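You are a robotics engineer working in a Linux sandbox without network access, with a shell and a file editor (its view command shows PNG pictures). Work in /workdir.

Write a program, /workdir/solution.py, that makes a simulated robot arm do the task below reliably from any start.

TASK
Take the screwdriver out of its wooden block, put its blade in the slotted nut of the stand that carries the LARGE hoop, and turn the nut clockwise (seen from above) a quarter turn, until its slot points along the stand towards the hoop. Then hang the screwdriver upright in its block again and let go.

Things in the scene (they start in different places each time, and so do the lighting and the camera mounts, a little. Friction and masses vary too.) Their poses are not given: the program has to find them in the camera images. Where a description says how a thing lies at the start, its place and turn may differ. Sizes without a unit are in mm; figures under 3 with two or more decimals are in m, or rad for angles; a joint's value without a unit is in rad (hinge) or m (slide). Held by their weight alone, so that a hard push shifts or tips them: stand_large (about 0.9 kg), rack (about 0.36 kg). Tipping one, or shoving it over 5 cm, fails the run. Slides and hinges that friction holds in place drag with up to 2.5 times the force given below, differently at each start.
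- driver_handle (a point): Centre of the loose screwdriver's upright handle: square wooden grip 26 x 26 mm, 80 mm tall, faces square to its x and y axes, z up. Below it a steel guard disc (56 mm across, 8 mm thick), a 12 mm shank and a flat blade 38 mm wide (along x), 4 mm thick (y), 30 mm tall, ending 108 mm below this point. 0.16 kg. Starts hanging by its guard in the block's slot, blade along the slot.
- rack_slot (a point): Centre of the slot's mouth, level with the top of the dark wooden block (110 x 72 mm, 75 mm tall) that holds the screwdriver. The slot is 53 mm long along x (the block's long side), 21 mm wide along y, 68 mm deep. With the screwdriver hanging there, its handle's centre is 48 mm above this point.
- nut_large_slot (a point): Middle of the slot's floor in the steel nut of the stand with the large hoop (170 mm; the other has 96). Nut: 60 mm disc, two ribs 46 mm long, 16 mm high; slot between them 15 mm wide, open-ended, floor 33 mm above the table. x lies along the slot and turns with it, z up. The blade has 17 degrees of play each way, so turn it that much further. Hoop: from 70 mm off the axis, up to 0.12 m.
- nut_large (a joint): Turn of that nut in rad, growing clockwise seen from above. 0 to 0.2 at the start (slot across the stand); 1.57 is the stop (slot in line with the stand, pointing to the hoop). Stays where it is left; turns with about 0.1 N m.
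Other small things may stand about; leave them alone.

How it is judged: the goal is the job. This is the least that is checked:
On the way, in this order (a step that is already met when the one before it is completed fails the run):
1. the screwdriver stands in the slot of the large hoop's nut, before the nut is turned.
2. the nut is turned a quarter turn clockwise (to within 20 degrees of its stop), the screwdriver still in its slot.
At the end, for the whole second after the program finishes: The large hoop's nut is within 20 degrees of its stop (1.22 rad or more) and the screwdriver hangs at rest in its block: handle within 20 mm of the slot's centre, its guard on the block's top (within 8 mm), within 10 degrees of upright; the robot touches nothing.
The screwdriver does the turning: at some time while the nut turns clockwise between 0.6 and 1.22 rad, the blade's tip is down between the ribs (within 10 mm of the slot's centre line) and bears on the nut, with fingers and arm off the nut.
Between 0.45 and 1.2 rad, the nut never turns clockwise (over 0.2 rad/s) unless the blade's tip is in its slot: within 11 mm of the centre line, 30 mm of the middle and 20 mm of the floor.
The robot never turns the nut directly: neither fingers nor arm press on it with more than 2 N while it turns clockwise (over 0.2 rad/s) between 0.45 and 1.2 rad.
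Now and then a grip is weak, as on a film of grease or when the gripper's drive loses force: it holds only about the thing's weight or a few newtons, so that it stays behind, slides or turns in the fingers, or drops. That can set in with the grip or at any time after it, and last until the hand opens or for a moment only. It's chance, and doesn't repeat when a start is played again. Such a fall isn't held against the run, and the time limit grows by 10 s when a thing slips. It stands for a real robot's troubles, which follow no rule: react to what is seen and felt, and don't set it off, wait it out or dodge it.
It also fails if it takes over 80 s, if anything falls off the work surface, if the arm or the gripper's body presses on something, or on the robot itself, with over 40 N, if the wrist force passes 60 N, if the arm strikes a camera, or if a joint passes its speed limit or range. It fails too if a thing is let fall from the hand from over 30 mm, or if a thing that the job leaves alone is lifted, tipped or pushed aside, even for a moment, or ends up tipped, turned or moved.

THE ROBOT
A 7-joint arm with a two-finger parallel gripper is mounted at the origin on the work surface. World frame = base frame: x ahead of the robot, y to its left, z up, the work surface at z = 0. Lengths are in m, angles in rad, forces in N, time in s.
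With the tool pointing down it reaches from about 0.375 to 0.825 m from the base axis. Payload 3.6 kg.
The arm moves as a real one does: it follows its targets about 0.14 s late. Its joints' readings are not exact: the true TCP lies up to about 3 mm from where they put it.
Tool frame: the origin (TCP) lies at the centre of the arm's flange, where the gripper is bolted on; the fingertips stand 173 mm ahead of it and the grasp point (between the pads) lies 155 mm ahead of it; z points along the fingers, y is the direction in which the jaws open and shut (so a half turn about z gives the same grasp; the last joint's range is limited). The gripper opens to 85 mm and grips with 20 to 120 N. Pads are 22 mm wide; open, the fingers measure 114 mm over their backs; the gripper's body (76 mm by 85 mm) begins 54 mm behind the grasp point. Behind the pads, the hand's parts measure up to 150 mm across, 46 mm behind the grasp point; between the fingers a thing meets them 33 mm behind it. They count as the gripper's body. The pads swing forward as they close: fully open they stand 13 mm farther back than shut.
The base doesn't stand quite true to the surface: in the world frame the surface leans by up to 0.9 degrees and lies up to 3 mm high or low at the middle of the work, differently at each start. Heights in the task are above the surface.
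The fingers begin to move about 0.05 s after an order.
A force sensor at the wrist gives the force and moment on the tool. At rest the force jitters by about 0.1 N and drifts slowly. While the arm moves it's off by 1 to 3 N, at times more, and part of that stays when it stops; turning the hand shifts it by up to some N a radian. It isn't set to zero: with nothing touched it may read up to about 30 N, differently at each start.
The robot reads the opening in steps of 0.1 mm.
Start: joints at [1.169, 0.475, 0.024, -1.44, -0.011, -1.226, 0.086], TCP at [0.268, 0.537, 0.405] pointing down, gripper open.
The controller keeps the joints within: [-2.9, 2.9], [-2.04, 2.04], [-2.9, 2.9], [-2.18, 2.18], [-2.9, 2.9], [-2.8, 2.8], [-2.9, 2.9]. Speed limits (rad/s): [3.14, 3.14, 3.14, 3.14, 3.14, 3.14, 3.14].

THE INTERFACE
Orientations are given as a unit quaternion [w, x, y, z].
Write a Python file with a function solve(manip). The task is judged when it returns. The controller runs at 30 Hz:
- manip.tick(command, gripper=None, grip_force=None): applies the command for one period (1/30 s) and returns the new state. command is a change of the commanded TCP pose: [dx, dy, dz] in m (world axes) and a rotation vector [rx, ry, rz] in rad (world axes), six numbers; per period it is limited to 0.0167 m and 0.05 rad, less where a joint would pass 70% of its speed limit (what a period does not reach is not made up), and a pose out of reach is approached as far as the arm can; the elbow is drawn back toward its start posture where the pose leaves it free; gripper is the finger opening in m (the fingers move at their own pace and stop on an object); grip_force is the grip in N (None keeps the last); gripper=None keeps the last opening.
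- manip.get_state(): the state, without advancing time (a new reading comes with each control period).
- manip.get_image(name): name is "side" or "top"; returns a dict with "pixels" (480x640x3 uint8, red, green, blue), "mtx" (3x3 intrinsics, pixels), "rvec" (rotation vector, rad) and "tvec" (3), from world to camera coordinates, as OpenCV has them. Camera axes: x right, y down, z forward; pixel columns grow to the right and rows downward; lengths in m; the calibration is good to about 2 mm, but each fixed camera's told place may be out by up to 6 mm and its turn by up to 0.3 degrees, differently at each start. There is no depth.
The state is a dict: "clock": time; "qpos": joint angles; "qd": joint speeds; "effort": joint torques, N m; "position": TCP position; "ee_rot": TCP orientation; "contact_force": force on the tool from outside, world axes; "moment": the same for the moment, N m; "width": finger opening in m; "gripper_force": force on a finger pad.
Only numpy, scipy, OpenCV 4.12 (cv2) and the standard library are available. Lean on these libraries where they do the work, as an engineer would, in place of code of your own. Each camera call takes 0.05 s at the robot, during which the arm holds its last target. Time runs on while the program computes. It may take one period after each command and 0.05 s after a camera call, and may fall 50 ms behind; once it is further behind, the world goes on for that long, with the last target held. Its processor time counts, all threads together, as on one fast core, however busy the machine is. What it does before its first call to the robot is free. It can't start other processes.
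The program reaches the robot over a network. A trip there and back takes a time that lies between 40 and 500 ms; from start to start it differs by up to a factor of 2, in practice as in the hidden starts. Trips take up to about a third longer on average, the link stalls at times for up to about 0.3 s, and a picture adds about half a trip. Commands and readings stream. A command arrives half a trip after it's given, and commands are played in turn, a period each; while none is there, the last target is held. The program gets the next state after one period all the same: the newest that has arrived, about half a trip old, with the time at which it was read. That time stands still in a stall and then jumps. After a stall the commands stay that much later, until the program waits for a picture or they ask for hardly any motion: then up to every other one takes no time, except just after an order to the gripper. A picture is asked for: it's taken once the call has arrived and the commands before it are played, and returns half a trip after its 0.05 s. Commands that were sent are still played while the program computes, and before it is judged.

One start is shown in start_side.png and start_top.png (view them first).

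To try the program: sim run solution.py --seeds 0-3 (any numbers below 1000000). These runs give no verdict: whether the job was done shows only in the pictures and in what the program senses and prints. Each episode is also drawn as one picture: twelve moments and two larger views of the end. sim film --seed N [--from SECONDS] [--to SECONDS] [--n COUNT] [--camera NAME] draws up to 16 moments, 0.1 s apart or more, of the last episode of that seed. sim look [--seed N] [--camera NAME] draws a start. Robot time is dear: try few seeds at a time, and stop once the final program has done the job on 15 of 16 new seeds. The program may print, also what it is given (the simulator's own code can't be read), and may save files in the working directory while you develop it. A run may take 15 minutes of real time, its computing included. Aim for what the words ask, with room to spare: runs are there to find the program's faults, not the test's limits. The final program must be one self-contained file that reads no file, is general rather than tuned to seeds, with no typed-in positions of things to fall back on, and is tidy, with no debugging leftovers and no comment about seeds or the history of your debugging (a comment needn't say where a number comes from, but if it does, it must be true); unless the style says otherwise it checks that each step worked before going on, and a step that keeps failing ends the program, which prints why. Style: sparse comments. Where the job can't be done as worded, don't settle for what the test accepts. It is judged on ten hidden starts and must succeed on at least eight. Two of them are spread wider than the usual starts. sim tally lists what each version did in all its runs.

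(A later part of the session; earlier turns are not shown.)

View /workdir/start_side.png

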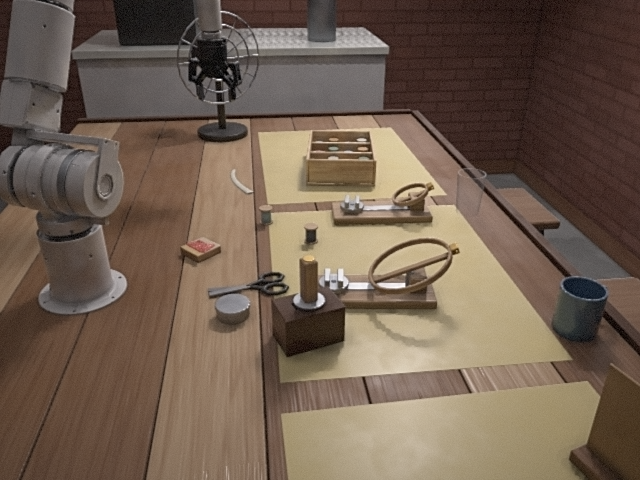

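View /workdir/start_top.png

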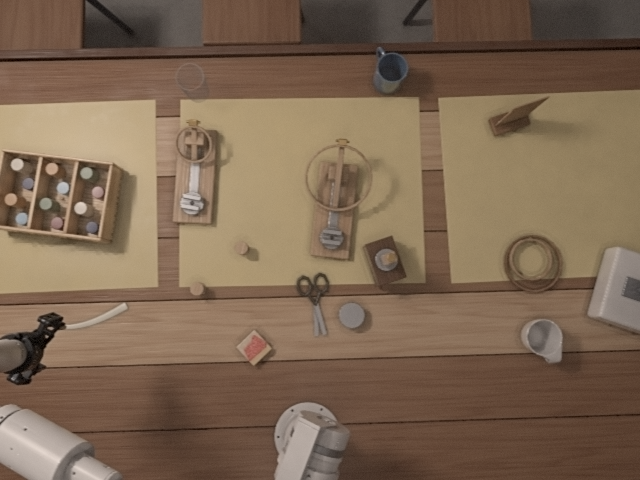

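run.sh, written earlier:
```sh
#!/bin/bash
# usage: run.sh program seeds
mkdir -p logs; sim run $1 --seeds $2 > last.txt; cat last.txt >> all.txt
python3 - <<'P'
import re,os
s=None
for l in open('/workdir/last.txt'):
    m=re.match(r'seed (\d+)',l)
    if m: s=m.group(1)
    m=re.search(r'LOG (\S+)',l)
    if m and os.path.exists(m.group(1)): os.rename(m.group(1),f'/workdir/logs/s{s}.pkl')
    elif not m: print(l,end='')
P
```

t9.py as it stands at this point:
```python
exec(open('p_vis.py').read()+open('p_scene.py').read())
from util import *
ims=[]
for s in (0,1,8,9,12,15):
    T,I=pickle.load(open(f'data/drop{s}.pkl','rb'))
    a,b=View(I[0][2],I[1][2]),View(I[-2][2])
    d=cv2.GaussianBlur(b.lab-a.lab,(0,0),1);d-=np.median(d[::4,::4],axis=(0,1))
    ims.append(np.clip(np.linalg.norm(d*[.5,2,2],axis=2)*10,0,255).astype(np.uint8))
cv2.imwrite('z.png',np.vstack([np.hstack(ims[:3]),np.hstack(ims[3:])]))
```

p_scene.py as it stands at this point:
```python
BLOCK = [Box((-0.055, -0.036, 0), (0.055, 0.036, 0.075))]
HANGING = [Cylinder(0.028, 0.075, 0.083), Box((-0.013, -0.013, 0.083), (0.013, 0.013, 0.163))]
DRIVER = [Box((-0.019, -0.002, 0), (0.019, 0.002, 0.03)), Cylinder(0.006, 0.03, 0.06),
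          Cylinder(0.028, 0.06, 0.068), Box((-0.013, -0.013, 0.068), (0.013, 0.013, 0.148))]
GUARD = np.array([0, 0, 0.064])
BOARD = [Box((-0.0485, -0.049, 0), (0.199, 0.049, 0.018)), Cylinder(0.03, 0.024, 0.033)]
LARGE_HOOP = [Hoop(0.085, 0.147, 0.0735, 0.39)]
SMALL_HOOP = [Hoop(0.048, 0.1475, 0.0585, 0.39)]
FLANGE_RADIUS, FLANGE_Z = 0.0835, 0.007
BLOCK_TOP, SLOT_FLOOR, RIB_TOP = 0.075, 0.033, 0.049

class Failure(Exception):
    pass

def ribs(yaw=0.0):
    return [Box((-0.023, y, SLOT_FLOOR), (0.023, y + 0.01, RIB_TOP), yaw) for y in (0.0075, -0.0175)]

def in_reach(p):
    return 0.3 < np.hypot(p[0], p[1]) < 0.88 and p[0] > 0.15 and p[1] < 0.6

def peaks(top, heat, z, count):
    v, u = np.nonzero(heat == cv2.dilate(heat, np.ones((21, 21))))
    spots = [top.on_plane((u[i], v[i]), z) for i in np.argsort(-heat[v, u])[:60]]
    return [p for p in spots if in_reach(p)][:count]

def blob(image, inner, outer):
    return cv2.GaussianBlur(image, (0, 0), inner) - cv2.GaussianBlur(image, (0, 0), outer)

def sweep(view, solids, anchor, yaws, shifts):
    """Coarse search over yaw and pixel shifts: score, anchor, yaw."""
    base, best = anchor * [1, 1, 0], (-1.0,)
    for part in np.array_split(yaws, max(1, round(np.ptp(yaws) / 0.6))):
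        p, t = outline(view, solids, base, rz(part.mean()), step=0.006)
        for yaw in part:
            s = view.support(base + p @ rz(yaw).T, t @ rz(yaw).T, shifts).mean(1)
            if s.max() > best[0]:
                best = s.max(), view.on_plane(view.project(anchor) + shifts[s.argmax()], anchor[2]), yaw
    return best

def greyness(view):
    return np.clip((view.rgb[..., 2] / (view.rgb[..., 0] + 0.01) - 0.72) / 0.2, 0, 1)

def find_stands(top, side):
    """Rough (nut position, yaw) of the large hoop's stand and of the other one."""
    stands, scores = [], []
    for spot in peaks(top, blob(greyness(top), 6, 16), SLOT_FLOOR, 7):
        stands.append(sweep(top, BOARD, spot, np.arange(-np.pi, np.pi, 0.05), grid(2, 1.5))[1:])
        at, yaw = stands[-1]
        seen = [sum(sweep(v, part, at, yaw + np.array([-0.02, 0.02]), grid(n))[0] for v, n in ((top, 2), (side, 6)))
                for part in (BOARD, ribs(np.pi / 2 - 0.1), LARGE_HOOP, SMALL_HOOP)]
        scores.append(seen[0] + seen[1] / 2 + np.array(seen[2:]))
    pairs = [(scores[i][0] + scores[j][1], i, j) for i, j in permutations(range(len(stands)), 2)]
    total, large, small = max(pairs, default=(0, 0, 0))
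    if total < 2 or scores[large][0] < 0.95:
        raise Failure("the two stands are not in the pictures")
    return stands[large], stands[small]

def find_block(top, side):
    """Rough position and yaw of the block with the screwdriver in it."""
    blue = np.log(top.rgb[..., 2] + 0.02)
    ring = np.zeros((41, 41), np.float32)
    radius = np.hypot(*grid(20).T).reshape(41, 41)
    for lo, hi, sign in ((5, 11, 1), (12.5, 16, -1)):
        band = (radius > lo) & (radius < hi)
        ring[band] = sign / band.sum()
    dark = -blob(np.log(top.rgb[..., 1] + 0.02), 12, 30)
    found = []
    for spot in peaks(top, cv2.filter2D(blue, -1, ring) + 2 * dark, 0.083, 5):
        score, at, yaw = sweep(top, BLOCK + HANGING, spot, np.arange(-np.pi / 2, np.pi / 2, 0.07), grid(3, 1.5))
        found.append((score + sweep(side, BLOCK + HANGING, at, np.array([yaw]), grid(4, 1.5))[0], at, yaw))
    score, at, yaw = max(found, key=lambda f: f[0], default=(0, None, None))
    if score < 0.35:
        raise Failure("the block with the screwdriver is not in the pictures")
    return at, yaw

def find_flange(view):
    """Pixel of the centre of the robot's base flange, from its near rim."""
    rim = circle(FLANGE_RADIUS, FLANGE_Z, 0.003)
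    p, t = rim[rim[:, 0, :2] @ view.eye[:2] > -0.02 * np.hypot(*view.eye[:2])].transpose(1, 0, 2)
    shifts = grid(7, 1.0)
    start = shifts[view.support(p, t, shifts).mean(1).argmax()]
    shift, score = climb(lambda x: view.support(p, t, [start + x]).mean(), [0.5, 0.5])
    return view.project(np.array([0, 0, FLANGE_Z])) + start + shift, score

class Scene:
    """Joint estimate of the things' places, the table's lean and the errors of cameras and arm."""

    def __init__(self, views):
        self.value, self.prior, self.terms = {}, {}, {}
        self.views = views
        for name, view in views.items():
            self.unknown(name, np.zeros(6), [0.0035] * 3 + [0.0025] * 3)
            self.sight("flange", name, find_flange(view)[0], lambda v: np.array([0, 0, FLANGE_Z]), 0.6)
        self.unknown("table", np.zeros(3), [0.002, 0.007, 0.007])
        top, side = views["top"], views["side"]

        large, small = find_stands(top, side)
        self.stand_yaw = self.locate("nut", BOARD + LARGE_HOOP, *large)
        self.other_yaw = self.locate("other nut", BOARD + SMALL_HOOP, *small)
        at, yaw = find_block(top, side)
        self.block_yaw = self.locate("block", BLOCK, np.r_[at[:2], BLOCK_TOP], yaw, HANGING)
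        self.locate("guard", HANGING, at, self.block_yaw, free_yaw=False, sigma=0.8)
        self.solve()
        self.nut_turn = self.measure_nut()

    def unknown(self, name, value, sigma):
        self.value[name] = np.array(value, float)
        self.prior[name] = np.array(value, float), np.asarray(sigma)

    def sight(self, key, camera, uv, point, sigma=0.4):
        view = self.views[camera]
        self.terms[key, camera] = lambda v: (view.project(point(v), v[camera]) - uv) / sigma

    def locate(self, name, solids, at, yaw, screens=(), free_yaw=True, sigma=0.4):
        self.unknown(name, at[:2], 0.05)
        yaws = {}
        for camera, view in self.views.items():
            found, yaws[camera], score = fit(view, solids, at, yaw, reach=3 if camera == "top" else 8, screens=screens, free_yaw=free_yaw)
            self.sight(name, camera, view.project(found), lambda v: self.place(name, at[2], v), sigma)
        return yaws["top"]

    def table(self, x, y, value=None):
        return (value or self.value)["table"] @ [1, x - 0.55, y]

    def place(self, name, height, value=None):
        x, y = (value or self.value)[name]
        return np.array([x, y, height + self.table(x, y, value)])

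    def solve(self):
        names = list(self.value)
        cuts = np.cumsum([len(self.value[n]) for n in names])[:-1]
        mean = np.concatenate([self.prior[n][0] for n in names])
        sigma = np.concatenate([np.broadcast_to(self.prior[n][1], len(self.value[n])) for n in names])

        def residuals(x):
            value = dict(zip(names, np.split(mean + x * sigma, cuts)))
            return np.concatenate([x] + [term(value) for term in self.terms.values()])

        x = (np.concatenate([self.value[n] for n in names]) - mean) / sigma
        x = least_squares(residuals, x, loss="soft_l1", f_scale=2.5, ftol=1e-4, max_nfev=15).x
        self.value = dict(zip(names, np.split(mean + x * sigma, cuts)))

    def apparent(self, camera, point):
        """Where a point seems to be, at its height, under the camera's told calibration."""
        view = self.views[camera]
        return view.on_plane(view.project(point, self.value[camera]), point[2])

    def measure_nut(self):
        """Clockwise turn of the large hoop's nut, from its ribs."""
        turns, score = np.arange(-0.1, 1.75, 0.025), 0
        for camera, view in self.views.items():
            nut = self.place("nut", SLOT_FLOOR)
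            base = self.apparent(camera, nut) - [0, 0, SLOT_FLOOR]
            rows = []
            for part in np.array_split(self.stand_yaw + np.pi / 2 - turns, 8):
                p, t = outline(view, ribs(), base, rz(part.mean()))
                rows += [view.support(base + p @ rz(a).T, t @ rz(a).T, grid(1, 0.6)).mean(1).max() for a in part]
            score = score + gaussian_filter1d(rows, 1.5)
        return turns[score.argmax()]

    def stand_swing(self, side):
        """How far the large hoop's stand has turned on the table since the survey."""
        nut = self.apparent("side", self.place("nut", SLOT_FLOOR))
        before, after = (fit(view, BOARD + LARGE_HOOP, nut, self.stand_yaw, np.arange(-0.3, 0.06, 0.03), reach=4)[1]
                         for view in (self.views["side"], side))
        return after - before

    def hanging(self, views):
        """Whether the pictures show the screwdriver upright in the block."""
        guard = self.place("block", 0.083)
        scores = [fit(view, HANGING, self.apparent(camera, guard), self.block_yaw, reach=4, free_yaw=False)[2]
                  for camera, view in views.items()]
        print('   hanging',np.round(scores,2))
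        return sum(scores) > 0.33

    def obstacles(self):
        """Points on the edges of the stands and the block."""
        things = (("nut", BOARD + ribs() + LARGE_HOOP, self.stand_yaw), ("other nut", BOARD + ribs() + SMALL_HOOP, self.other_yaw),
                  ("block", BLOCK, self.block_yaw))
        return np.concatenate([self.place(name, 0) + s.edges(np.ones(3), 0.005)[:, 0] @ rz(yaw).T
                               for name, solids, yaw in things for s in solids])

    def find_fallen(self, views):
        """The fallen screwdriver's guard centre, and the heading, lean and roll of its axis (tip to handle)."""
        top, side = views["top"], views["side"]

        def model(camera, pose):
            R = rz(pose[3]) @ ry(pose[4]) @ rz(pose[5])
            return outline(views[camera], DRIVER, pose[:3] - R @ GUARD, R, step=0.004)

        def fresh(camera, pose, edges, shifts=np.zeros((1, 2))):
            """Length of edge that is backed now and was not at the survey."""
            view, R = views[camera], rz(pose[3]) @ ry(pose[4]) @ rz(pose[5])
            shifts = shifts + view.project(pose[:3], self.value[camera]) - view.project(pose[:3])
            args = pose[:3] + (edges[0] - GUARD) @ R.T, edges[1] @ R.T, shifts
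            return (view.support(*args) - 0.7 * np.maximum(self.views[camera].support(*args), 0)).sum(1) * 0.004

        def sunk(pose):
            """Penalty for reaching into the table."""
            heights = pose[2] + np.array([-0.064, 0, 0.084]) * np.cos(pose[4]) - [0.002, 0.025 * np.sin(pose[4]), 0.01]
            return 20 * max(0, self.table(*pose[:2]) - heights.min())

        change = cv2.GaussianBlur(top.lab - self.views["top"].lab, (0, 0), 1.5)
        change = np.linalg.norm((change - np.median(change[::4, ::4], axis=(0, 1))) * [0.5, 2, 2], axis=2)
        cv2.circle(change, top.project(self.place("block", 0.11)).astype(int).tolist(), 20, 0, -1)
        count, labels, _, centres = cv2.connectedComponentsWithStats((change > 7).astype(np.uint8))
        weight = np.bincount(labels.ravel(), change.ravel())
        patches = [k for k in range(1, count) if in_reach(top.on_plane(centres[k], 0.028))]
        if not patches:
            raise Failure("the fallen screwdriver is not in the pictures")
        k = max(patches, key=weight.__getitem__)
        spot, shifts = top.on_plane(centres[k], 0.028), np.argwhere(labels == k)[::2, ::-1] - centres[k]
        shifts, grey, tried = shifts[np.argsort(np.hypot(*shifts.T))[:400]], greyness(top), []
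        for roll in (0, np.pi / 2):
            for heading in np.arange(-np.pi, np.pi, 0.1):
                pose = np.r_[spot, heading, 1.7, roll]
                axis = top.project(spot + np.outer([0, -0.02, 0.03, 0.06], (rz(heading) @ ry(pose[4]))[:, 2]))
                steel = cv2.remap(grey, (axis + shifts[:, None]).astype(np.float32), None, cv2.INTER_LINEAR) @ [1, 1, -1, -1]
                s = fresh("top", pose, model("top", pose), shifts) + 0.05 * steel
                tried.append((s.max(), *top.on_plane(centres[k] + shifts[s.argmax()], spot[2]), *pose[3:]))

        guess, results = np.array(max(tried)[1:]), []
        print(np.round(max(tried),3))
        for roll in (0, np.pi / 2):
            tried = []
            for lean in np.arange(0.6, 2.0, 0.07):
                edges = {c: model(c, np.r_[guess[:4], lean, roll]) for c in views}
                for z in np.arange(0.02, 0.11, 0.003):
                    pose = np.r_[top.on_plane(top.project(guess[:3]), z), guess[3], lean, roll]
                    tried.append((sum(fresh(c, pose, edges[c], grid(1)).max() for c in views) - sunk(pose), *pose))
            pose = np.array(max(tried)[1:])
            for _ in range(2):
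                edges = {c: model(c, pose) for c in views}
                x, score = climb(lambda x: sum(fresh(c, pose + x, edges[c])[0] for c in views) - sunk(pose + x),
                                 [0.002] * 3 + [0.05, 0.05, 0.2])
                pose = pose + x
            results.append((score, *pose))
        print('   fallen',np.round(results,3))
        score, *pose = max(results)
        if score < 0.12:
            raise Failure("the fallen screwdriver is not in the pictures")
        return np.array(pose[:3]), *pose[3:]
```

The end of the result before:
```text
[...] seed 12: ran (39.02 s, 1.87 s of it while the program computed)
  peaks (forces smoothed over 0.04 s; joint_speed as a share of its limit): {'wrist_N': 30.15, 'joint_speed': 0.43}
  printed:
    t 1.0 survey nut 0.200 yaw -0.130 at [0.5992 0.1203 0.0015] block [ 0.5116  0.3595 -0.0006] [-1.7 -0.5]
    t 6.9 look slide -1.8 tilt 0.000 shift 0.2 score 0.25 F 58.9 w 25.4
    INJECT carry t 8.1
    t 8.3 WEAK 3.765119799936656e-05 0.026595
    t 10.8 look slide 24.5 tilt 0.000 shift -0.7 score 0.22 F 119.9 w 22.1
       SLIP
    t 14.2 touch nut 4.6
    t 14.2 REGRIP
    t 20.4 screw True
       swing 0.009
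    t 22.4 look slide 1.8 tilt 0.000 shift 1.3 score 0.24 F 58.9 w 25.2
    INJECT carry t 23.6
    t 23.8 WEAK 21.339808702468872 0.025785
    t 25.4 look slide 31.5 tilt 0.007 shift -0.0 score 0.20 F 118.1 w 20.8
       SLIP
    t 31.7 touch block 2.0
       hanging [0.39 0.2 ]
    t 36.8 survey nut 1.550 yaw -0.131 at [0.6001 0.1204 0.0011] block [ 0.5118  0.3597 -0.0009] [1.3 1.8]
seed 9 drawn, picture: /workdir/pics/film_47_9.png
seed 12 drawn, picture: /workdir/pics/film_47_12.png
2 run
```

```bash
cd /workdir; python3 plot.py 9 16 40
```

View /workdir/z.png

```bash
cd /workdir; cat p_main.py
```

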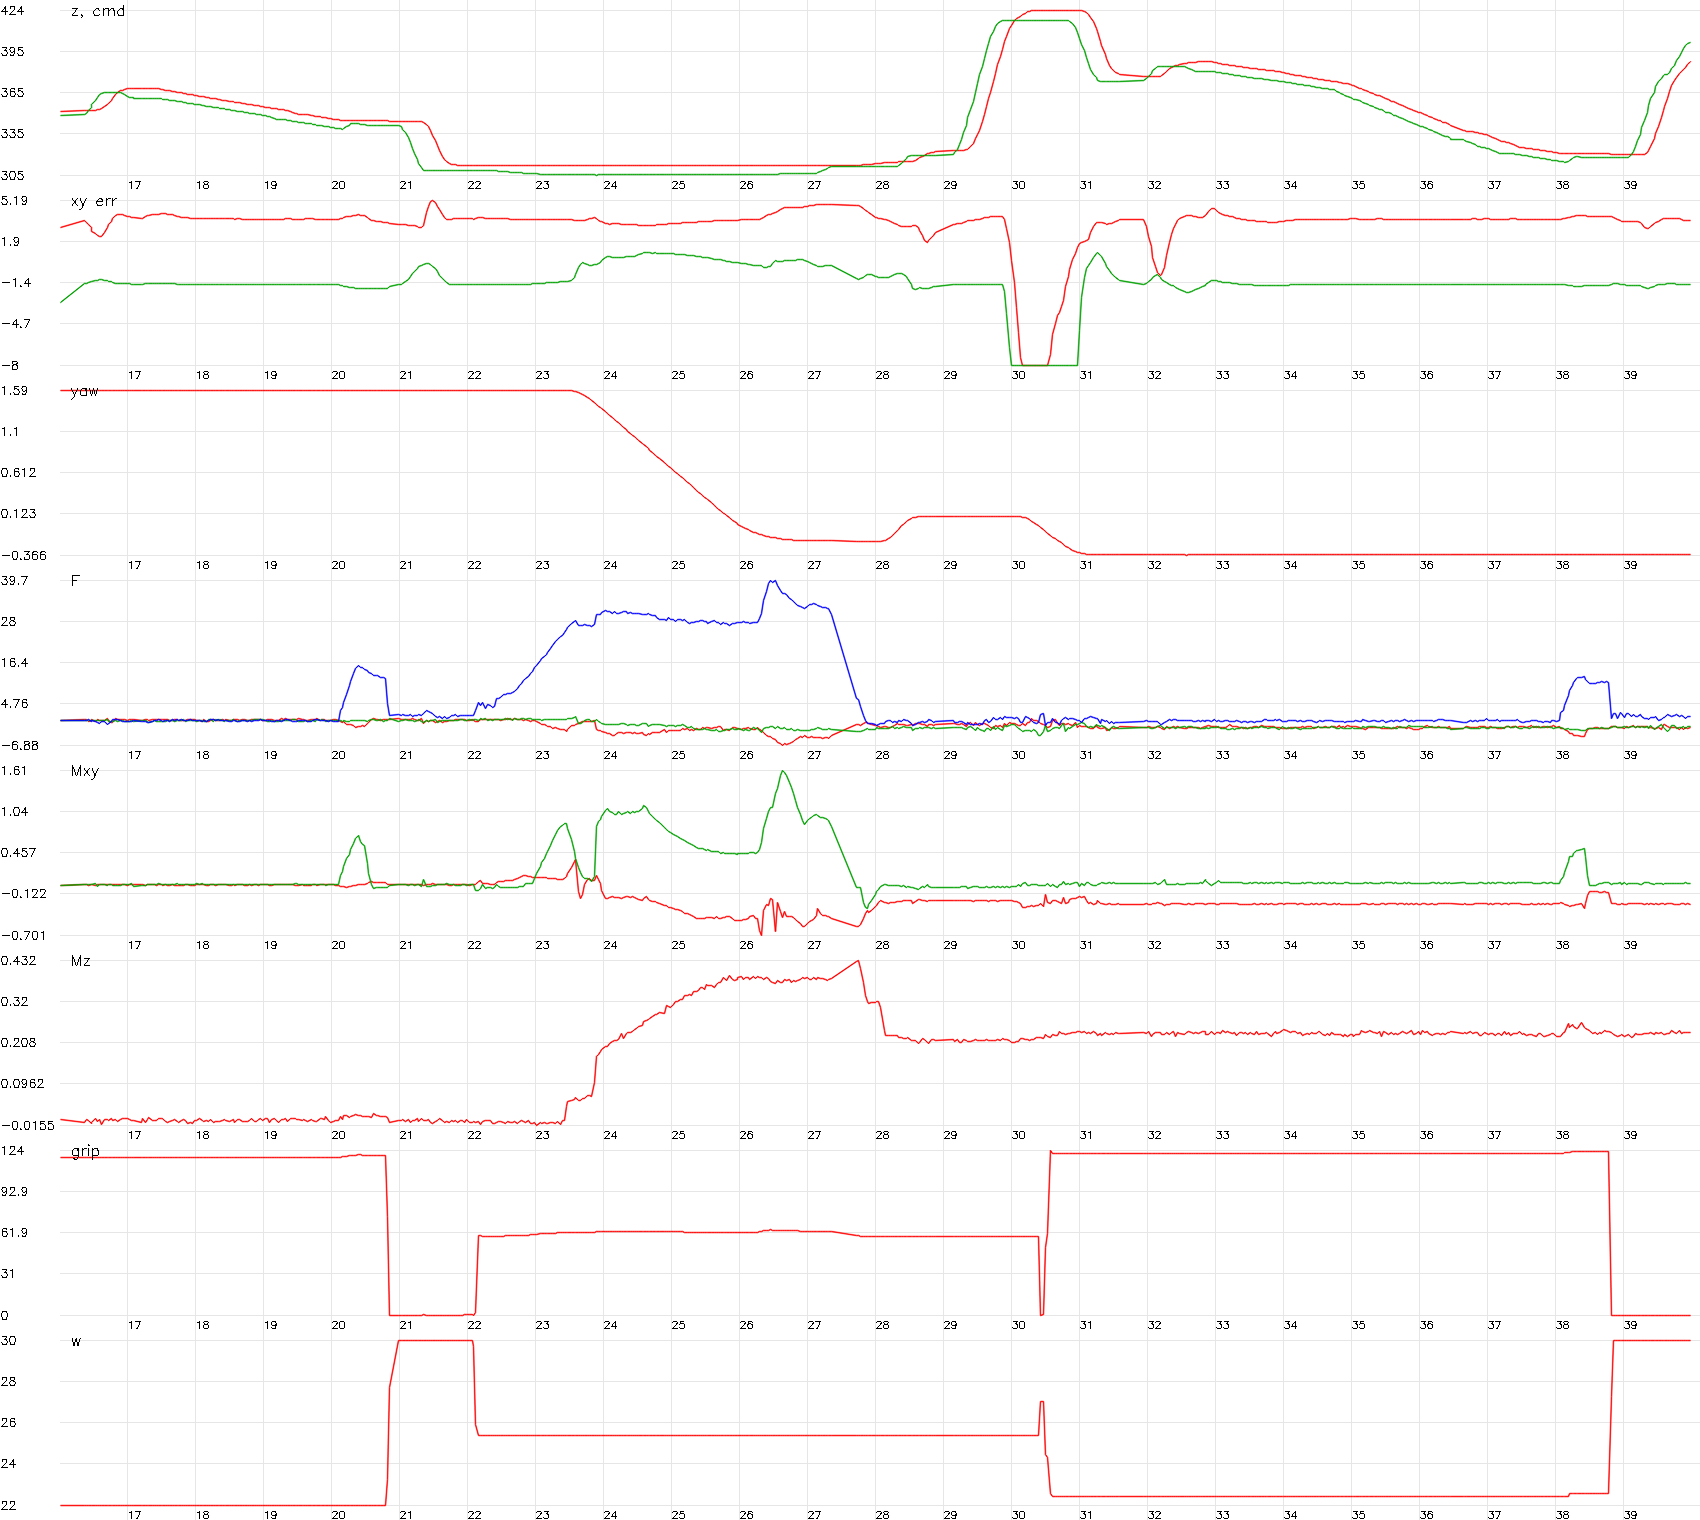

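```text
DT = 1 / 30
UP = np.array([0.0, 0.0, 1.0])
HOME = np.array([0.268, 0.537, 0.405])
GRASP_REACH = 0.155
GRIP_HEIGHT = 0.126
HANG_HEIGHT = 0.015
CARRY_HEIGHT = 0.14
GRIP_FORCE = 60
PRESS_FORCE = 15
PLAY = 0.30
TURNED = 1.4
LAST_CHECK = 70

SHOULDER, WRIST_REACH = np.array([0, 0, 0.248]), 0.298
# The hand and wrist as balls: offset along the jaws, distance behind the grasp point, radius.
HAND = np.array([(side * y, z, r) for side in (-1, 1) for y, z, r in (
    (0.028, -0.005, 0.013), (0.03, 0.02, 0.016), (0.05, 0.05, 0.022), (0.03, 0.08, 0.04), (0, 0.11, 0.05), (0, 0.15, 0.05),
    (0, 0.2, 0.055), (0, 0.25, 0.06), (0, WRIST_REACH, 0.11))])

def hand_fits(grasp, yaw, pitch, obstacles):
    """Whether the arm can hold the hand so, with room in its joints and clear of things."""
    hand = rz(yaw) @ ry(pitch)
    wrist = grasp + WRIST_REACH * hand[:, 2]
    balls = grasp + HAND[:, :2] @ hand[:, 1:].T
    return (0.435 < np.linalg.norm(wrist - SHOULDER) < 0.86 and abs(wrap(yaw - bearing(wrist))) < 2.2
            and (cdist(balls, obstacles).min(1) > HAND[:, 2]).all())

class Dropped(Exception):
    pass

class Arm:
    """Steers a point fixed in the hand. The hand frame is rz(yaw) ry(pitch), with z up the fingers."""

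    def __init__(self, manip):
        self.manip = manip
        self.state = manip.get_state()
        self.tcp, self.yaw, self.pitch = HOME, bearing(self.measured()[1][:, 0]), 0.0
        self.point = np.zeros(3)
        self.holding = self.weak = False
        self.unloaded = 0.0

    def measured(self):
        tool = Rot.from_quat(self.state["ee_rot"], scalar_first=True).as_matrix()
        return np.array(self.state["position"]), tool * [1, -1, -1]

    def hand(self):
        return rz(self.yaw) @ ry(self.pitch)

    def target(self):
        return self.tcp + self.hand() @ self.point

    def actual(self):
        tcp, hand = self.measured()
        return tcp + hand @ self.point

    def step(self, pos=None, yaw=None, pitch=None, **grip):
        tcp, hand = self.tcp, self.hand()
        self.yaw = self.yaw if yaw is None else yaw
        self.pitch = self.pitch if pitch is None else pitch
        if pos is not None:
            self.tcp = pos - self.hand() @ self.point
        self.state = self.manip.tick(np.r_[self.tcp - tcp, Rot.from_matrix(self.hand() @ hand.T).as_rotvec()], **grip)
        if self.holding and self.state["width"] < 0.018:
            self.holding = False
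            raise Dropped
        if self.holding and not self.weak and (self.state["gripper_force"] < 0.85 * GRIP_FORCE or self.state["width"] > 0.028):
            self.weak = True
            print('t %.1f WEAK'%self.state['clock'],self.state['gripper_force'],self.state['width'])
            self.step(grip_force=2 * GRIP_FORCE)

    def wait(self, seconds, until=lambda: False):
        for _ in range(round(seconds / DT)):
            self.step()
            if until():
                return True
        return False

    def move(self, pos, yaw=None, pitch=None, speed=0.2):
        """Smooth move along an arc about the base."""
        def polar(p):
            return np.array([np.hypot(p[0], p[1]), bearing(p), p[2]])

        start = np.r_[polar(self.target()), self.yaw, self.pitch]
        change = np.r_[polar(pos), self.yaw if yaw is None else yaw, self.pitch if pitch is None else pitch] - start
        turn = np.hypot(change[3], change[4])
        length = np.linalg.norm(change[:3] * [1, start[0] + change[0] / 2, 1]) + abs(change[4]) * np.linalg.norm(self.point)
        seconds = max(1.5 * length / speed, 1.4 * turn, 2.2 * np.sqrt(length), 0.1)
        for s in np.linspace(0, 1, int(seconds / DT) + 2)[1:]:
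            r, a, z, yaw, pitch = start + change * s * s * (3 - 2 * s)
            self.step(np.array([r * np.cos(a), r * np.sin(a), z]), yaw, pitch)

    def settle(self):
        def arrived():
            return np.linalg.norm(self.actual() - self.target()) < 0.003 and np.abs(self.state["qd"]).max() < 0.05

        for _ in range(3):
            self.wait(0.15)
            if self.wait(1.2, arrived) or np.linalg.norm(self.actual() - self.target()) < 0.005:
                return
            goal = self.target(), self.yaw, self.pitch
            self.tcp, hand = self.measured()
            self.yaw += wrap(bearing(hand[:, 1]) - np.pi / 2 - self.yaw)
            print('RESYNC',goal[0]-self.actual())
            self.move(*goal, speed=0.1)
        raise Failure("the arm does not reach its target")

    def lower(self, z, careful):
        """Descend to z or to a touch, slowest near the heights in careful; the height of the touch or None.

        The command never leads the reading by more than a few mm, which bounds the force whatever the delay."""
        self.unloaded = self.state["contact_force"][2]
        for _ in range(round(12 / DT)):
            target, height = self.target(), self.actual()[2]
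            if self.state["contact_force"][2] - self.unloaded > 3:
                self.move(np.r_[target[:2], height + 0.002])
                return height
            if target[2] <= z and height < z + 0.002:
                break
            near = any(-0.009 < target[2] - h < 0.005 for h in careful)
            lead, speed = (0.003, 0.008) if near else (0.006, 0.025)
            self.step(np.r_[target[:2], np.clip(max(z, height - lead), target[2] - speed * DT, target[2])])
        return None

    def screw(self, floor, goal):
        """Press the blade on the floor and turn clockwise to the yaw goal; False if the grip gives way.

        The push keeps the stand from turning with a stiff nut."""
        rate, done = 0.0, 0.0
        for _ in range(round(14 / DT)):
            push, height = self.state["contact_force"][2] - self.unloaded, self.actual()[2]
            if self.weak or height < floor[2] - 0.005:
                return False
            z = self.target()[2] + np.clip(0.0002 * (push - PRESS_FORCE), -0.004, 0.008) * DT
            wanted = min(0.7, 0.05 + 2.5 * (self.yaw - goal)) * np.clip(2 * push / PRESS_FORCE - 0.7, 0, 1)
            rate = min(wanted, rate + 1.5 * DT)
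            self.step(np.r_[floor[:2], max(z, height - 0.006)], max(goal, self.yaw - rate * DT))
            done += DT * (self.yaw <= goal)
            if done > 0.5:
                return True
        return False

    def open(self, width):
        self.holding = False
        self.step(gripper=width)
        if not self.wait(2.0, lambda: abs(self.state["width"] - width) < 0.003):
            raise Failure("the gripper does not open")

    def close(self):
        """Close on the handle; True if it is between the pads, square to them."""
        self.step(gripper=0.0, grip_force=GRIP_FORCE)
        self.wait(2.0, lambda: self.state["width"] < 0.027 or self.state["gripper_force"] > GRIP_FORCE / 2)
        self.wait(0.3)
        self.holding, self.weak = 0.023 < self.state["width"] < 0.0275, False
        return self.holding

    def picture(self, camera, count=1):
        view = View(*[self.manip.get_image(camera) for _ in range(count)])
        self.state = self.manip.get_state()
        return view

class Job:
    """While the screwdriver is held, the arm's point is the tip of its blade."""

    def __init__(self, manip):
        self.arm = Arm(manip)
        self.home_yaw = self.arm.yaw
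        self.scene = None
        self.tilt, self.roll = 0.0, 0.0
        self.offset, self.sag = np.zeros(3), None

    def run(self):
        self.survey(self.pictures(2))
        for _ in range(4):
            with suppress(Dropped):
                self.take()
                if self.scene.nut_turn < TURNED:
                    self.turn_nut()
                self.hang(self.yaw_near(self.scene.place("block", 0), self.scene.block_yaw))
                if self.arm.state["clock"] > LAST_CHECK:
                    print("No time is left for the last look at nut and block.")
                    return
            self.survey(self.tidy_up())
            if self.scene.nut_turn >= TURNED:
                return
        raise Failure("the nut is still not turned")

    def pictures(self, count=1):
        return {camera: self.arm.picture(camera, count) for camera in ("top", "side")}

    def survey(self, views):
        self.scene = Scene(views)
        print('t %.1f survey nut %.3f yaw %.3f at'%(self.arm.state['clock'],self.scene.nut_turn,self.scene.stand_yaw),self.scene.place('nut',0).round(4),'block',self.scene.place('block',0).round(4),((self.scene.value['guard']-self.scene.value['block'])*1000).round(1))

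    def tidy_up(self):
        """Park and see to it that the screwdriver hangs in its block; the pictures that show it."""
        for _ in range(3):
            self.park()
            views = self.pictures()
            if self.scene.hanging(views):
                return views
            with suppress(Dropped):
                self.retrieve(views)
        raise Failure("the screwdriver cannot be brought back to its block")

    def retrieve(self, views):
        """Pick up the fallen screwdriver with a slanted hand and hang it in the block."""
        arm, scene = self.arm, self.scene
        guard, heading, lean, roll = scene.find_fallen(views)
        axis = (rz(heading) @ ry(lean))[:, 2]
        tip, roll = guard - GUARD[2] * axis, np.pi / 2 * round(roll / (np.pi / 2))
        obstacles, hung = scene.obstacles(), scene.place("block", HANG_HEIGHT)
        plans = []
        for slant, along, flip, end in product((0.0, 0.2, 0.45, 0.7, 0.9), (0.118, 0.1), (0, 1), (0, 1)):
            grasp = tip + along * axis
            grasp[2] = max(grasp[2], scene.table(*grasp[:2]) + 0.026)
            yaw, pitch, tilt = heading + flip * np.pi, slant * (-1) ** flip, (lean - slant) * (-1) ** flip
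            hang_yaw = scene.block_yaw - roll + end * np.pi
            if hand_fits(grasp, yaw, pitch, obstacles) and hand_fits(hung + along * UP, hang_yaw, -tilt, obstacles):
                yaw, hang_yaw = (bearing(p) + wrap(a - bearing(p)) for p, a in ((grasp, yaw), (hung, hang_yaw)))
                twist = abs(yaw - bearing(grasp)) + abs(hang_yaw - bearing(hung))
                hides = np.sin(tilt) * np.sin(hang_yaw) > 0.3
                plans.append((abs(slant - 0.7) + 0.1 * twist + 0.3 * hides - 5 * along, *grasp, yaw, pitch, tilt, hang_yaw))
        if not plans:
            raise Failure("the screwdriver has fallen where the hand cannot get at it")
        _, *grasp, yaw, pitch, tilt, hang_yaw = min(plans)
        print('t %.1f plan'%arm.state['clock'],len(plans),np.round(min(plans),3))

        arm.step(gripper=0.048)
        arm.point = -GRASP_REACH * UP
        arm.move(np.r_[grasp[:2], 0.19], yaw, pitch, speed=0.4)
        arm.move(grasp + 0.022 * UP)
        arm.settle()
        arm.lower(grasp[2], careful=[grasp[2]])
        arm.settle()
        if not arm.close():
            arm.open(0.048)
            return
        arm.point = arm.point + (tip - arm.target()) @ arm.hand()
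        arm.point[1] = 0
        self.tilt, self.roll = tilt, roll
        arm.move(arm.target() + 0.17 * UP)
        self.hang(hang_yaw)

    def park(self):
        arm = self.arm
        arm.point = -GRASP_REACH * UP
        home = HOME + arm.point
        arm.move(np.r_[arm.target()[:2], home[2]], pitch=arm.pitch / 2)
        arm.move(home, self.home_yaw, 0.0, speed=0.42)
        arm.settle()

    def carry(self, site, yaw):
        arm = self.arm
        arm.move(np.r_[arm.target()[:2], max(CARRY_HEIGHT, arm.target()[2])])
        self.offset, self.sag = np.zeros(3), None
        arm.move(np.r_[site[:2], CARRY_HEIGHT], yaw, -self.tilt, speed=0.4)

    def grip(self, tip):
        """Grip the screwdriver afresh where it stands with its tip at the given point."""
        arm = self.arm
        arm.point, self.tilt, self.roll = -(GRASP_REACH + GRIP_HEIGHT) * UP, 0.0, 0.0
        arm.move(tip, pitch=0.0, speed=0.15)
        arm.settle()
        yaw, twist = arm.yaw, None
        for sign in (1, -1, 0, 0):
            if arm.close():
                return
            # A twisted handle jams between the pads: the opening tells by how much, but not which way.
            if twist is None:
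                twist = np.clip(arm.state["width"] / 0.0255 - 1, 0, 0.4)
            print('t %.1f JAM'%arm.state['clock'],arm.state['width'])
            arm.open(0.045)
            arm.move(tip, yaw + sign * twist)
            arm.settle()
        raise Failure("the fingers do not close on the handle")

    def regrip(self, rest):
        print('t %.1f REGRIP'%self.arm.state['clock'])
        self.arm.lower(rest[2], careful=[rest[2]])
        self.arm.open(0.038)
        self.grip(rest)

    def look(self, cover):
        """Find the held screwdriver in the side picture and update its place in the hand; True if it has slipped.

        Below the height cover it may be hidden."""
        arm = self.arm
        arm.settle()
        view = arm.picture("side")
        tcp, hand = arm.measured()
        tip, pads = tcp + hand @ arm.point + self.offset, tcp - GRASP_REACH * hand[:, 2] + self.offset
        bias = view.project(tip, self.scene.value["side"]) - view.project(tip)
        across = np.cross(tip - view.eye, UP) / np.hypot(*(tip - view.eye)[:2])
        frame = hand @ ry(self.tilt)
        p, t = (e @ rz(self.roll).T for e in outline(view, DRIVER, tip, frame @ rz(self.roll)))
        keep = (p[:, 2] < 0.105) & (p[:, 2] + tip[2] > cover)
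        p, t = p[keep] + (tip - pads) @ frame, t[keep]
        swings = abs(hand[:, 0] @ across) > 0.6 and tip[2] > cover

        def support(slide, tilt, shifts):
            R = frame @ ry(tilt)
            return view.support(pads + (p - slide * UP) @ R.T, t @ R.T, bias + np.outer(shifts, [1, 0])).mean(1)

        shifts = np.arange(-5.0, 6)
        _, slide, tilt, shift = max((s - 0.5 * abs(slide) - 0.08 * abs(tilt), slide, tilt, u)
                                    for slide in np.arange(-0.018, 0.045, 0.002)
                                    for tilt in np.arange(-7 * swings, 7 * swings + 1) * 0.06
                                    for s, u in zip(support(slide, tilt, shifts), shifts))
        x, score = climb(lambda x: support(slide + x[0], tilt + x[1] * swings, [shift + x[2]])[0], [0.001, 0.02, 0.5])
        slide, tilt, shift = slide + x[0], tilt + x[1] * swings, shift + x[2]
        print('t %.1f look slide %.1f tilt %.3f shift %.1f score %.2f'%(arm.state['clock'],slide*1000,tilt,shift,score),'F %.1f w %.1f'%(arm.state['gripper_force'],arm.state['width']*1000))
        if score < 0.1:
            slide, tilt, shift = self.sag or 0.0, 0.0, 0.0

        # A first look at a site is off by the calibration's error there; later ones are compared with it.
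        if self.sag is None:
            self.sag = slide if abs(slide) < 0.009 else 0.0
        slide = slide - self.sag if abs(slide - self.sag) > 0.005 else 0.0
        aside = across * shift * np.linalg.norm(tip - view.eye) / view.K[0, 0]
        moved = (pads + frame @ ry(tilt) @ ((tip - pads) @ frame - slide * UP) + aside - tip) @ hand
        # The pads centre the handle between them, so an error that way is the arm's, not the grip's.
        arm.point = arm.point + moved * [1, 0, 1]
        self.offset = self.offset + moved[1] * hand[:, 1]
        if abs(tilt) > 0.06:
            self.tilt += tilt
        if slide or abs(tilt)>.06: print('   SLIP')
        return slide != 0 or abs(tilt) > 0.06

    def lift_checked(self, rest, height, cover):
        """Lift off a support, and grip again if the screwdriver does not come along."""
        for _ in range(4):
            self.arm.move(rest + height * UP, speed=0.08)
            if not (self.look(cover) or self.arm.weak):
                return
            self.regrip(rest)
        raise Failure("the screwdriver keeps slipping out of the grip")

    def take(self):
        arm, scene = self.arm, self.scene
        tip = scene.place("guard", HANG_HEIGHT)
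        arm.step(gripper=0.065)
        arm.point, self.offset, self.sag = -(GRASP_REACH + GRIP_HEIGHT) * UP, np.zeros(3), None
        arm.move(np.r_[tip[:2], 0.085], self.yaw_near(tip, scene.block_yaw), 0.0, speed=0.42)
        self.grip(tip)
        self.lift_checked(tip, 0.02, tip[2] - HANG_HEIGHT + BLOCK_TOP + 0.005)

    @staticmethod
    def yaw_near(site, yaw):
        """Of the two hand yaws that fit, the one nearer the middle of the last joint's range."""
        return bearing(site) + wrap(yaw - bearing(site), np.pi)

    def seat(self, floor, mouth, name):
        """Lower the blade into a slot until the screwdriver rests; the tip's place there, and whether the grip held."""
        arm, held = self.arm, True
        for nudge in (0.0, 0.0, 0.004, -0.004):
            arm.move(np.r_[(floor - self.offset)[:2], mouth + 0.024], speed=0.15)
            held &= not self.look(mouth)
            aim = floor - self.offset + nudge * rz(arm.yaw + self.roll)[:, 1] + self.sag / 2 * UP
            rim = mouth + self.sag / 2
            arm.move(np.r_[aim[:2], rim + 0.008], pitch=-self.tilt, speed=0.08)
            arm.settle()
            touch = arm.lower(aim[2] - 0.008, careful=(rim, aim[2]))
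            print('t %.1f touch'%arm.state['clock'],name,touch and round((touch-aim[2])*1000,1))
            if touch is not None and touch < aim[2] + 0.007:
                return np.r_[aim[:2], touch], held
            self.look(mouth + 0.005)
            if arm.actual()[2] < aim[2] + 0.009:
                return np.r_[aim[:2], aim[2]], False
        raise Failure(f"the blade does not go into the slot of the {name}")

    def turn_nut(self):
        arm, scene = self.arm, self.scene
        floor = scene.place("nut", SLOT_FLOOR)
        remaining = np.pi / 2 - scene.nut_turn
        aligned = self.yaw_near(floor, scene.stand_yaw + 0.6) - 0.6
        self.carry(floor, aligned + remaining)
        rest, held = self.seat(floor, floor[2] - SLOT_FLOOR + RIB_TOP, "nut")
        if not held or arm.weak:
            self.regrip(rest)
        square = aligned
        for _ in range(5):
            turned = arm.screw(rest, aligned - PLAY)
            print('t %.1f screw'%arm.state['clock'],turned)
            if turned:
                arm.move(rest + 0.003 * UP, speed=0.03)
                was, aligned = aligned, square + scene.stand_swing(arm.picture("side"))
                print('   swing %.3f'%(aligned-square))
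                if aligned > was - 0.05:
                    break
            else:
                behind = wrap(bearing(arm.measured()[1][:, 1]) - np.pi / 2 - arm.yaw)
                arm.move(np.r_[rest[:2], min(arm.actual()[2] + 0.001, rest[2])], min(arm.yaw + behind + 0.1, square + remaining))
                arm.open(0.038)
                print('t %.1f REGRIP'%self.arm.state['clock'])
                self.grip(rest)
        else:
            raise Failure("the nut does not reach its stop")
        arm.wait(0.2)
        arm.move(arm.target(), arm.yaw + PLAY)
        self.lift_checked(rest, 0.011, floor[2] - SLOT_FLOOR + RIB_TOP + 0.005)

    def hang(self, yaw):
        arm, scene = self.arm, self.scene
        floor = scene.place("block", HANG_HEIGHT)
        self.carry(floor, yaw)
        rest, _ = self.seat(floor, floor[2] - HANG_HEIGHT + BLOCK_TOP, "block")
        arm.move(rest + 0.001 * UP)
        arm.settle()
        arm.open(0.06)
        arm.move(arm.target() + 0.06 * arm.hand()[:, 2])

def solve(manip):
    try:
        Job(manip).run()
    except Failure as reason:
        print("Stopped:", reason)
```

```bash
cd /workdir; python3 - <<'E'
s=open('p_main.py').read()
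def sub(a,b):
    global s
    assert a in s,a
    s=s.replace(a,b)
sub('< 0.018:','< 0.012:')
sub("grip_force=2 * GRIP_FORCE","grip_force=1.5 * GRIP_FORCE")
sub("""        self.unloaded = self.state["contact_force"][2]
""","""        self.unloaded, waited = self.state["contact_force"][2], 0.0
""")
sub("""            if target[2] <= z and height < z + 0.002:
                break
""","""            waited += DT * (target[2] < z + 1e-4)
            if waited and (height < z + 0.0015 or waited > 1):
                break
""")
sub("""        self.arm.lower(rest[2], careful=[rest[2]])
        self.arm.open(0.038)""","        self.arm.open(0.038)")
sub("""                return
            self.regrip(rest)""","""                return
            self.arm.lower(rest[2], careful=[rest[2]])
            self.regrip(rest)""")
sub("""                arm.open(0.038)
                print('t %.1f REGRIP'%self.arm.state['clock'])
                self.grip(rest)
""","                self.regrip(rest)\n")
sub("mouth + 0.024]","mouth + 0.04]")
sub("rim + 0.008], pitch=-self.tilt, speed=0.08","rim + 0.008], pitch=-self.tilt, speed=0.1")
sub("""        self.survey(self.pictures(2))
""","""        self.survey(self.pictures(2), 0.2)
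""")
sub("self.survey(self.tidy_up())","self.survey(self.tidy_up(), np.pi / 2)")
sub("""views):
        self.scene = Scene(views)""","""views, max_turn):
        self.scene = Scene(views, max_turn)""")
open('p_main.py','w').write(s)
s=open('p_scene.py').read()
sub("def __init__(self, views):","def __init__(self, views, max_turn):")
sub("self.measure_nut()","self.measure_nut(max_turn)")
sub("def measure_nut(self)","def measure_nut(self, max_turn)")
sub("np.arange(-0.1, 1.75, 0.025)","np.arange(-0.1, max_turn + 0.15, 0.025)")
sub("return turns[score.argmax()]","return np.clip(turns[score.argmax()], 0, max_turn)")
open('p_scene.py','w').write(s)
E
(cat p_vis.py p_scene.py p_main.py p_drop.py; cat <<'E'
WHICH=2
_grip=Job.grip
def _g(self,tip):
    if not hasattr(self,'j'):
        self.j=1; self.arm.move(self.arm.target(),self.arm.yaw+0.33)
    _grip(self,tip)
Job.grip=_g
E
cat p_log.py) > devd.py; ./run.sh devd.py 1,13,5
```

```text
seed 1: ran (65.61 s, 4.06 s of it while the program computed)
  peaks (forces smoothed over 0.04 s; joint_speed as a share of its limit): {'wrist_N': 22.48, 'joint_speed': 0.43}
  printed:
    t 1.1 survey nut 0.075 yaw 0.182 at [ 0.5658 -0.3566 -0.0035] block [ 0.4376  0.383  -0.0021] [3.2 0.2]
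    t 5.7 JAM 0.03051
    t 7.3 JAM 0.03294
    t 10.2 look slide -3.1 tilt 0.000 shift 0.7 score 0.25 F 57.3 w 26.2
    t 15.2 look slide -2.7 tilt 0.000 shift 0.5 score 0.31 F 57.4 w 26.2
    t 19.2 touch nut 1.7
    t 24.7 screw True
       swing -0.045
    t 26.8 look slide -1.8 tilt 0.000 shift 0.2 score 0.32 F 60.3 w 26.2
    INJECT at [ 0.565 -0.357  0.139]
    t 27.8 WEAK 0.0 0.030915
       hanging [0.01 0.04]
    [ 0.162  0.562 -0.253  0.028  1.658  1.7    1.571]
       fallen [[ 0.283  0.564 -0.252  0.027  1.674  1.792 -0.125]
     [ 0.343  0.563 -0.253  0.026  1.679  1.78   1.482]]
    t 33.9 plan 30 [-0.391  0.558 -0.2    0.023 -1.463 -0.7   -1.08   1.594]
    t 52.8 look slide 1.3 tilt 0.000 shift -0.2 score 0.32 F 59.4 w 25.1
    t 58.7 touch block 3.9
       hanging [0.33 0.29]
    t 63.4 survey nut 1.571 yaw 0.113 at [ 0.5656 -0.3512 -0.0032] block [ 0.4376  0.3832 -0.0019] [0.1 2.4]
seed 13: ran (34.44 s, 2.66 s of it while the program computed)
  peaks (forces smoothed over 0.04 s; joint_speed as a share of its limit): {'wrist_N': 24.22, 'joint_speed': 0.43}
  printed:
    t 0.8 survey nut 0.025 yaw -0.104 at [ 0.6038  0.1312 -0.0022] block [ 0.5914  0.3605 -0.0018] [-1.3  2.2]
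    t 5.2 JAM 0.029835
    t 6.7 JAM 0.03213
    t 9.8 look slide -0.2 tilt 0.000 shift -0.1 score 0.19 F 56.4 w 26.1
    t 13.3 look slide -0.9 tilt 0.000 shift 0.5 score 0.30 F 56.4 w 26.1
    t 17.8 touch nut -0.1
    t 23.5 screw True
       swing -0.017
    t 25.7 look slide -0.3 tilt 0.000 shift -0.9 score 0.31 F 59.2 w 25.8
    INJECT at [0.601 0.306 0.14 ]
    t 27.4 WEAK 4.08645260729827 0.027135
       hanging [0.07 0.06]
    [0.128 0.63  0.457 0.028 0.858 1.7   0.   ]
       fallen [[0.11  0.621 0.443 0.074 0.888 1.742 0.11 ]
     [0.072 0.615 0.431 0.096 0.906 1.938 1.543]]
    Stopped: the fallen screwdriver is not in the pictures
seed 5: ran (68.63 s, 3.83 s of it while the program computed)
  peaks (forces smoothed over 0.04 s; joint_speed as a share of its limit): {'wrist_N': 25.7, 'joint_speed': 0.38}
  printed:
    t 1.0 survey nut 0.100 yaw -0.093 at [ 0.5894 -0.0706 -0.0021] block [ 0.4674 -0.3521 -0.005 ] [4.3 0.3]
    t 8.8 look slide -2.1 tilt 0.000 shift 0.3 score 0.35 F 55.7 w 26.5
    t 13.3 look slide -2.8 tilt 0.000 shift 0.0 score 0.33 F 55.8 w 26.5
    t 17.3 touch nut 0.3
    t 22.5 screw True
       swing 0.001
    t 24.4 look slide -2.2 tilt 0.000 shift -0.3 score 0.36 F 55.8 w 26.5
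    INJECT at [ 0.589 -0.071  0.139]
    t 25.2 WEAK 0.0 0.02997
       hanging [0.05 0.03]
    [0.166 0.592 0.023 0.028 1.558 1.7   1.571]
       fallen [[0.189 0.59  0.024 0.033 1.557 1.86  0.082]
     [0.329 0.591 0.021 0.027 1.551 1.759 1.526]]
    t 31.0 plan 22 [-0.335  0.592  0.075  0.025  1.551  0.7    1.059 -1.77 ]
    t 49.2 look slide 1.5 tilt 0.000 shift -0.7 score 0.30 F 59.6 w 25.0
    t 57.5 touch block 0.7
       hanging [0.35 0.41]
    t 66.5 survey nut 1.525 yaw -0.093 at [ 0.5894 -0.0702 -0.0017] block [ 0.4673 -0.3523 -0.0047] [ 0.6 -0.3]
seed 1 drawn, picture: /workdir/pics/film_50_1.png
seed 5 drawn, picture: /workdir/pics/film_50_5.png
seed 13 drawn, picture: /workdir/pics/film_50_13.png
3 run
```

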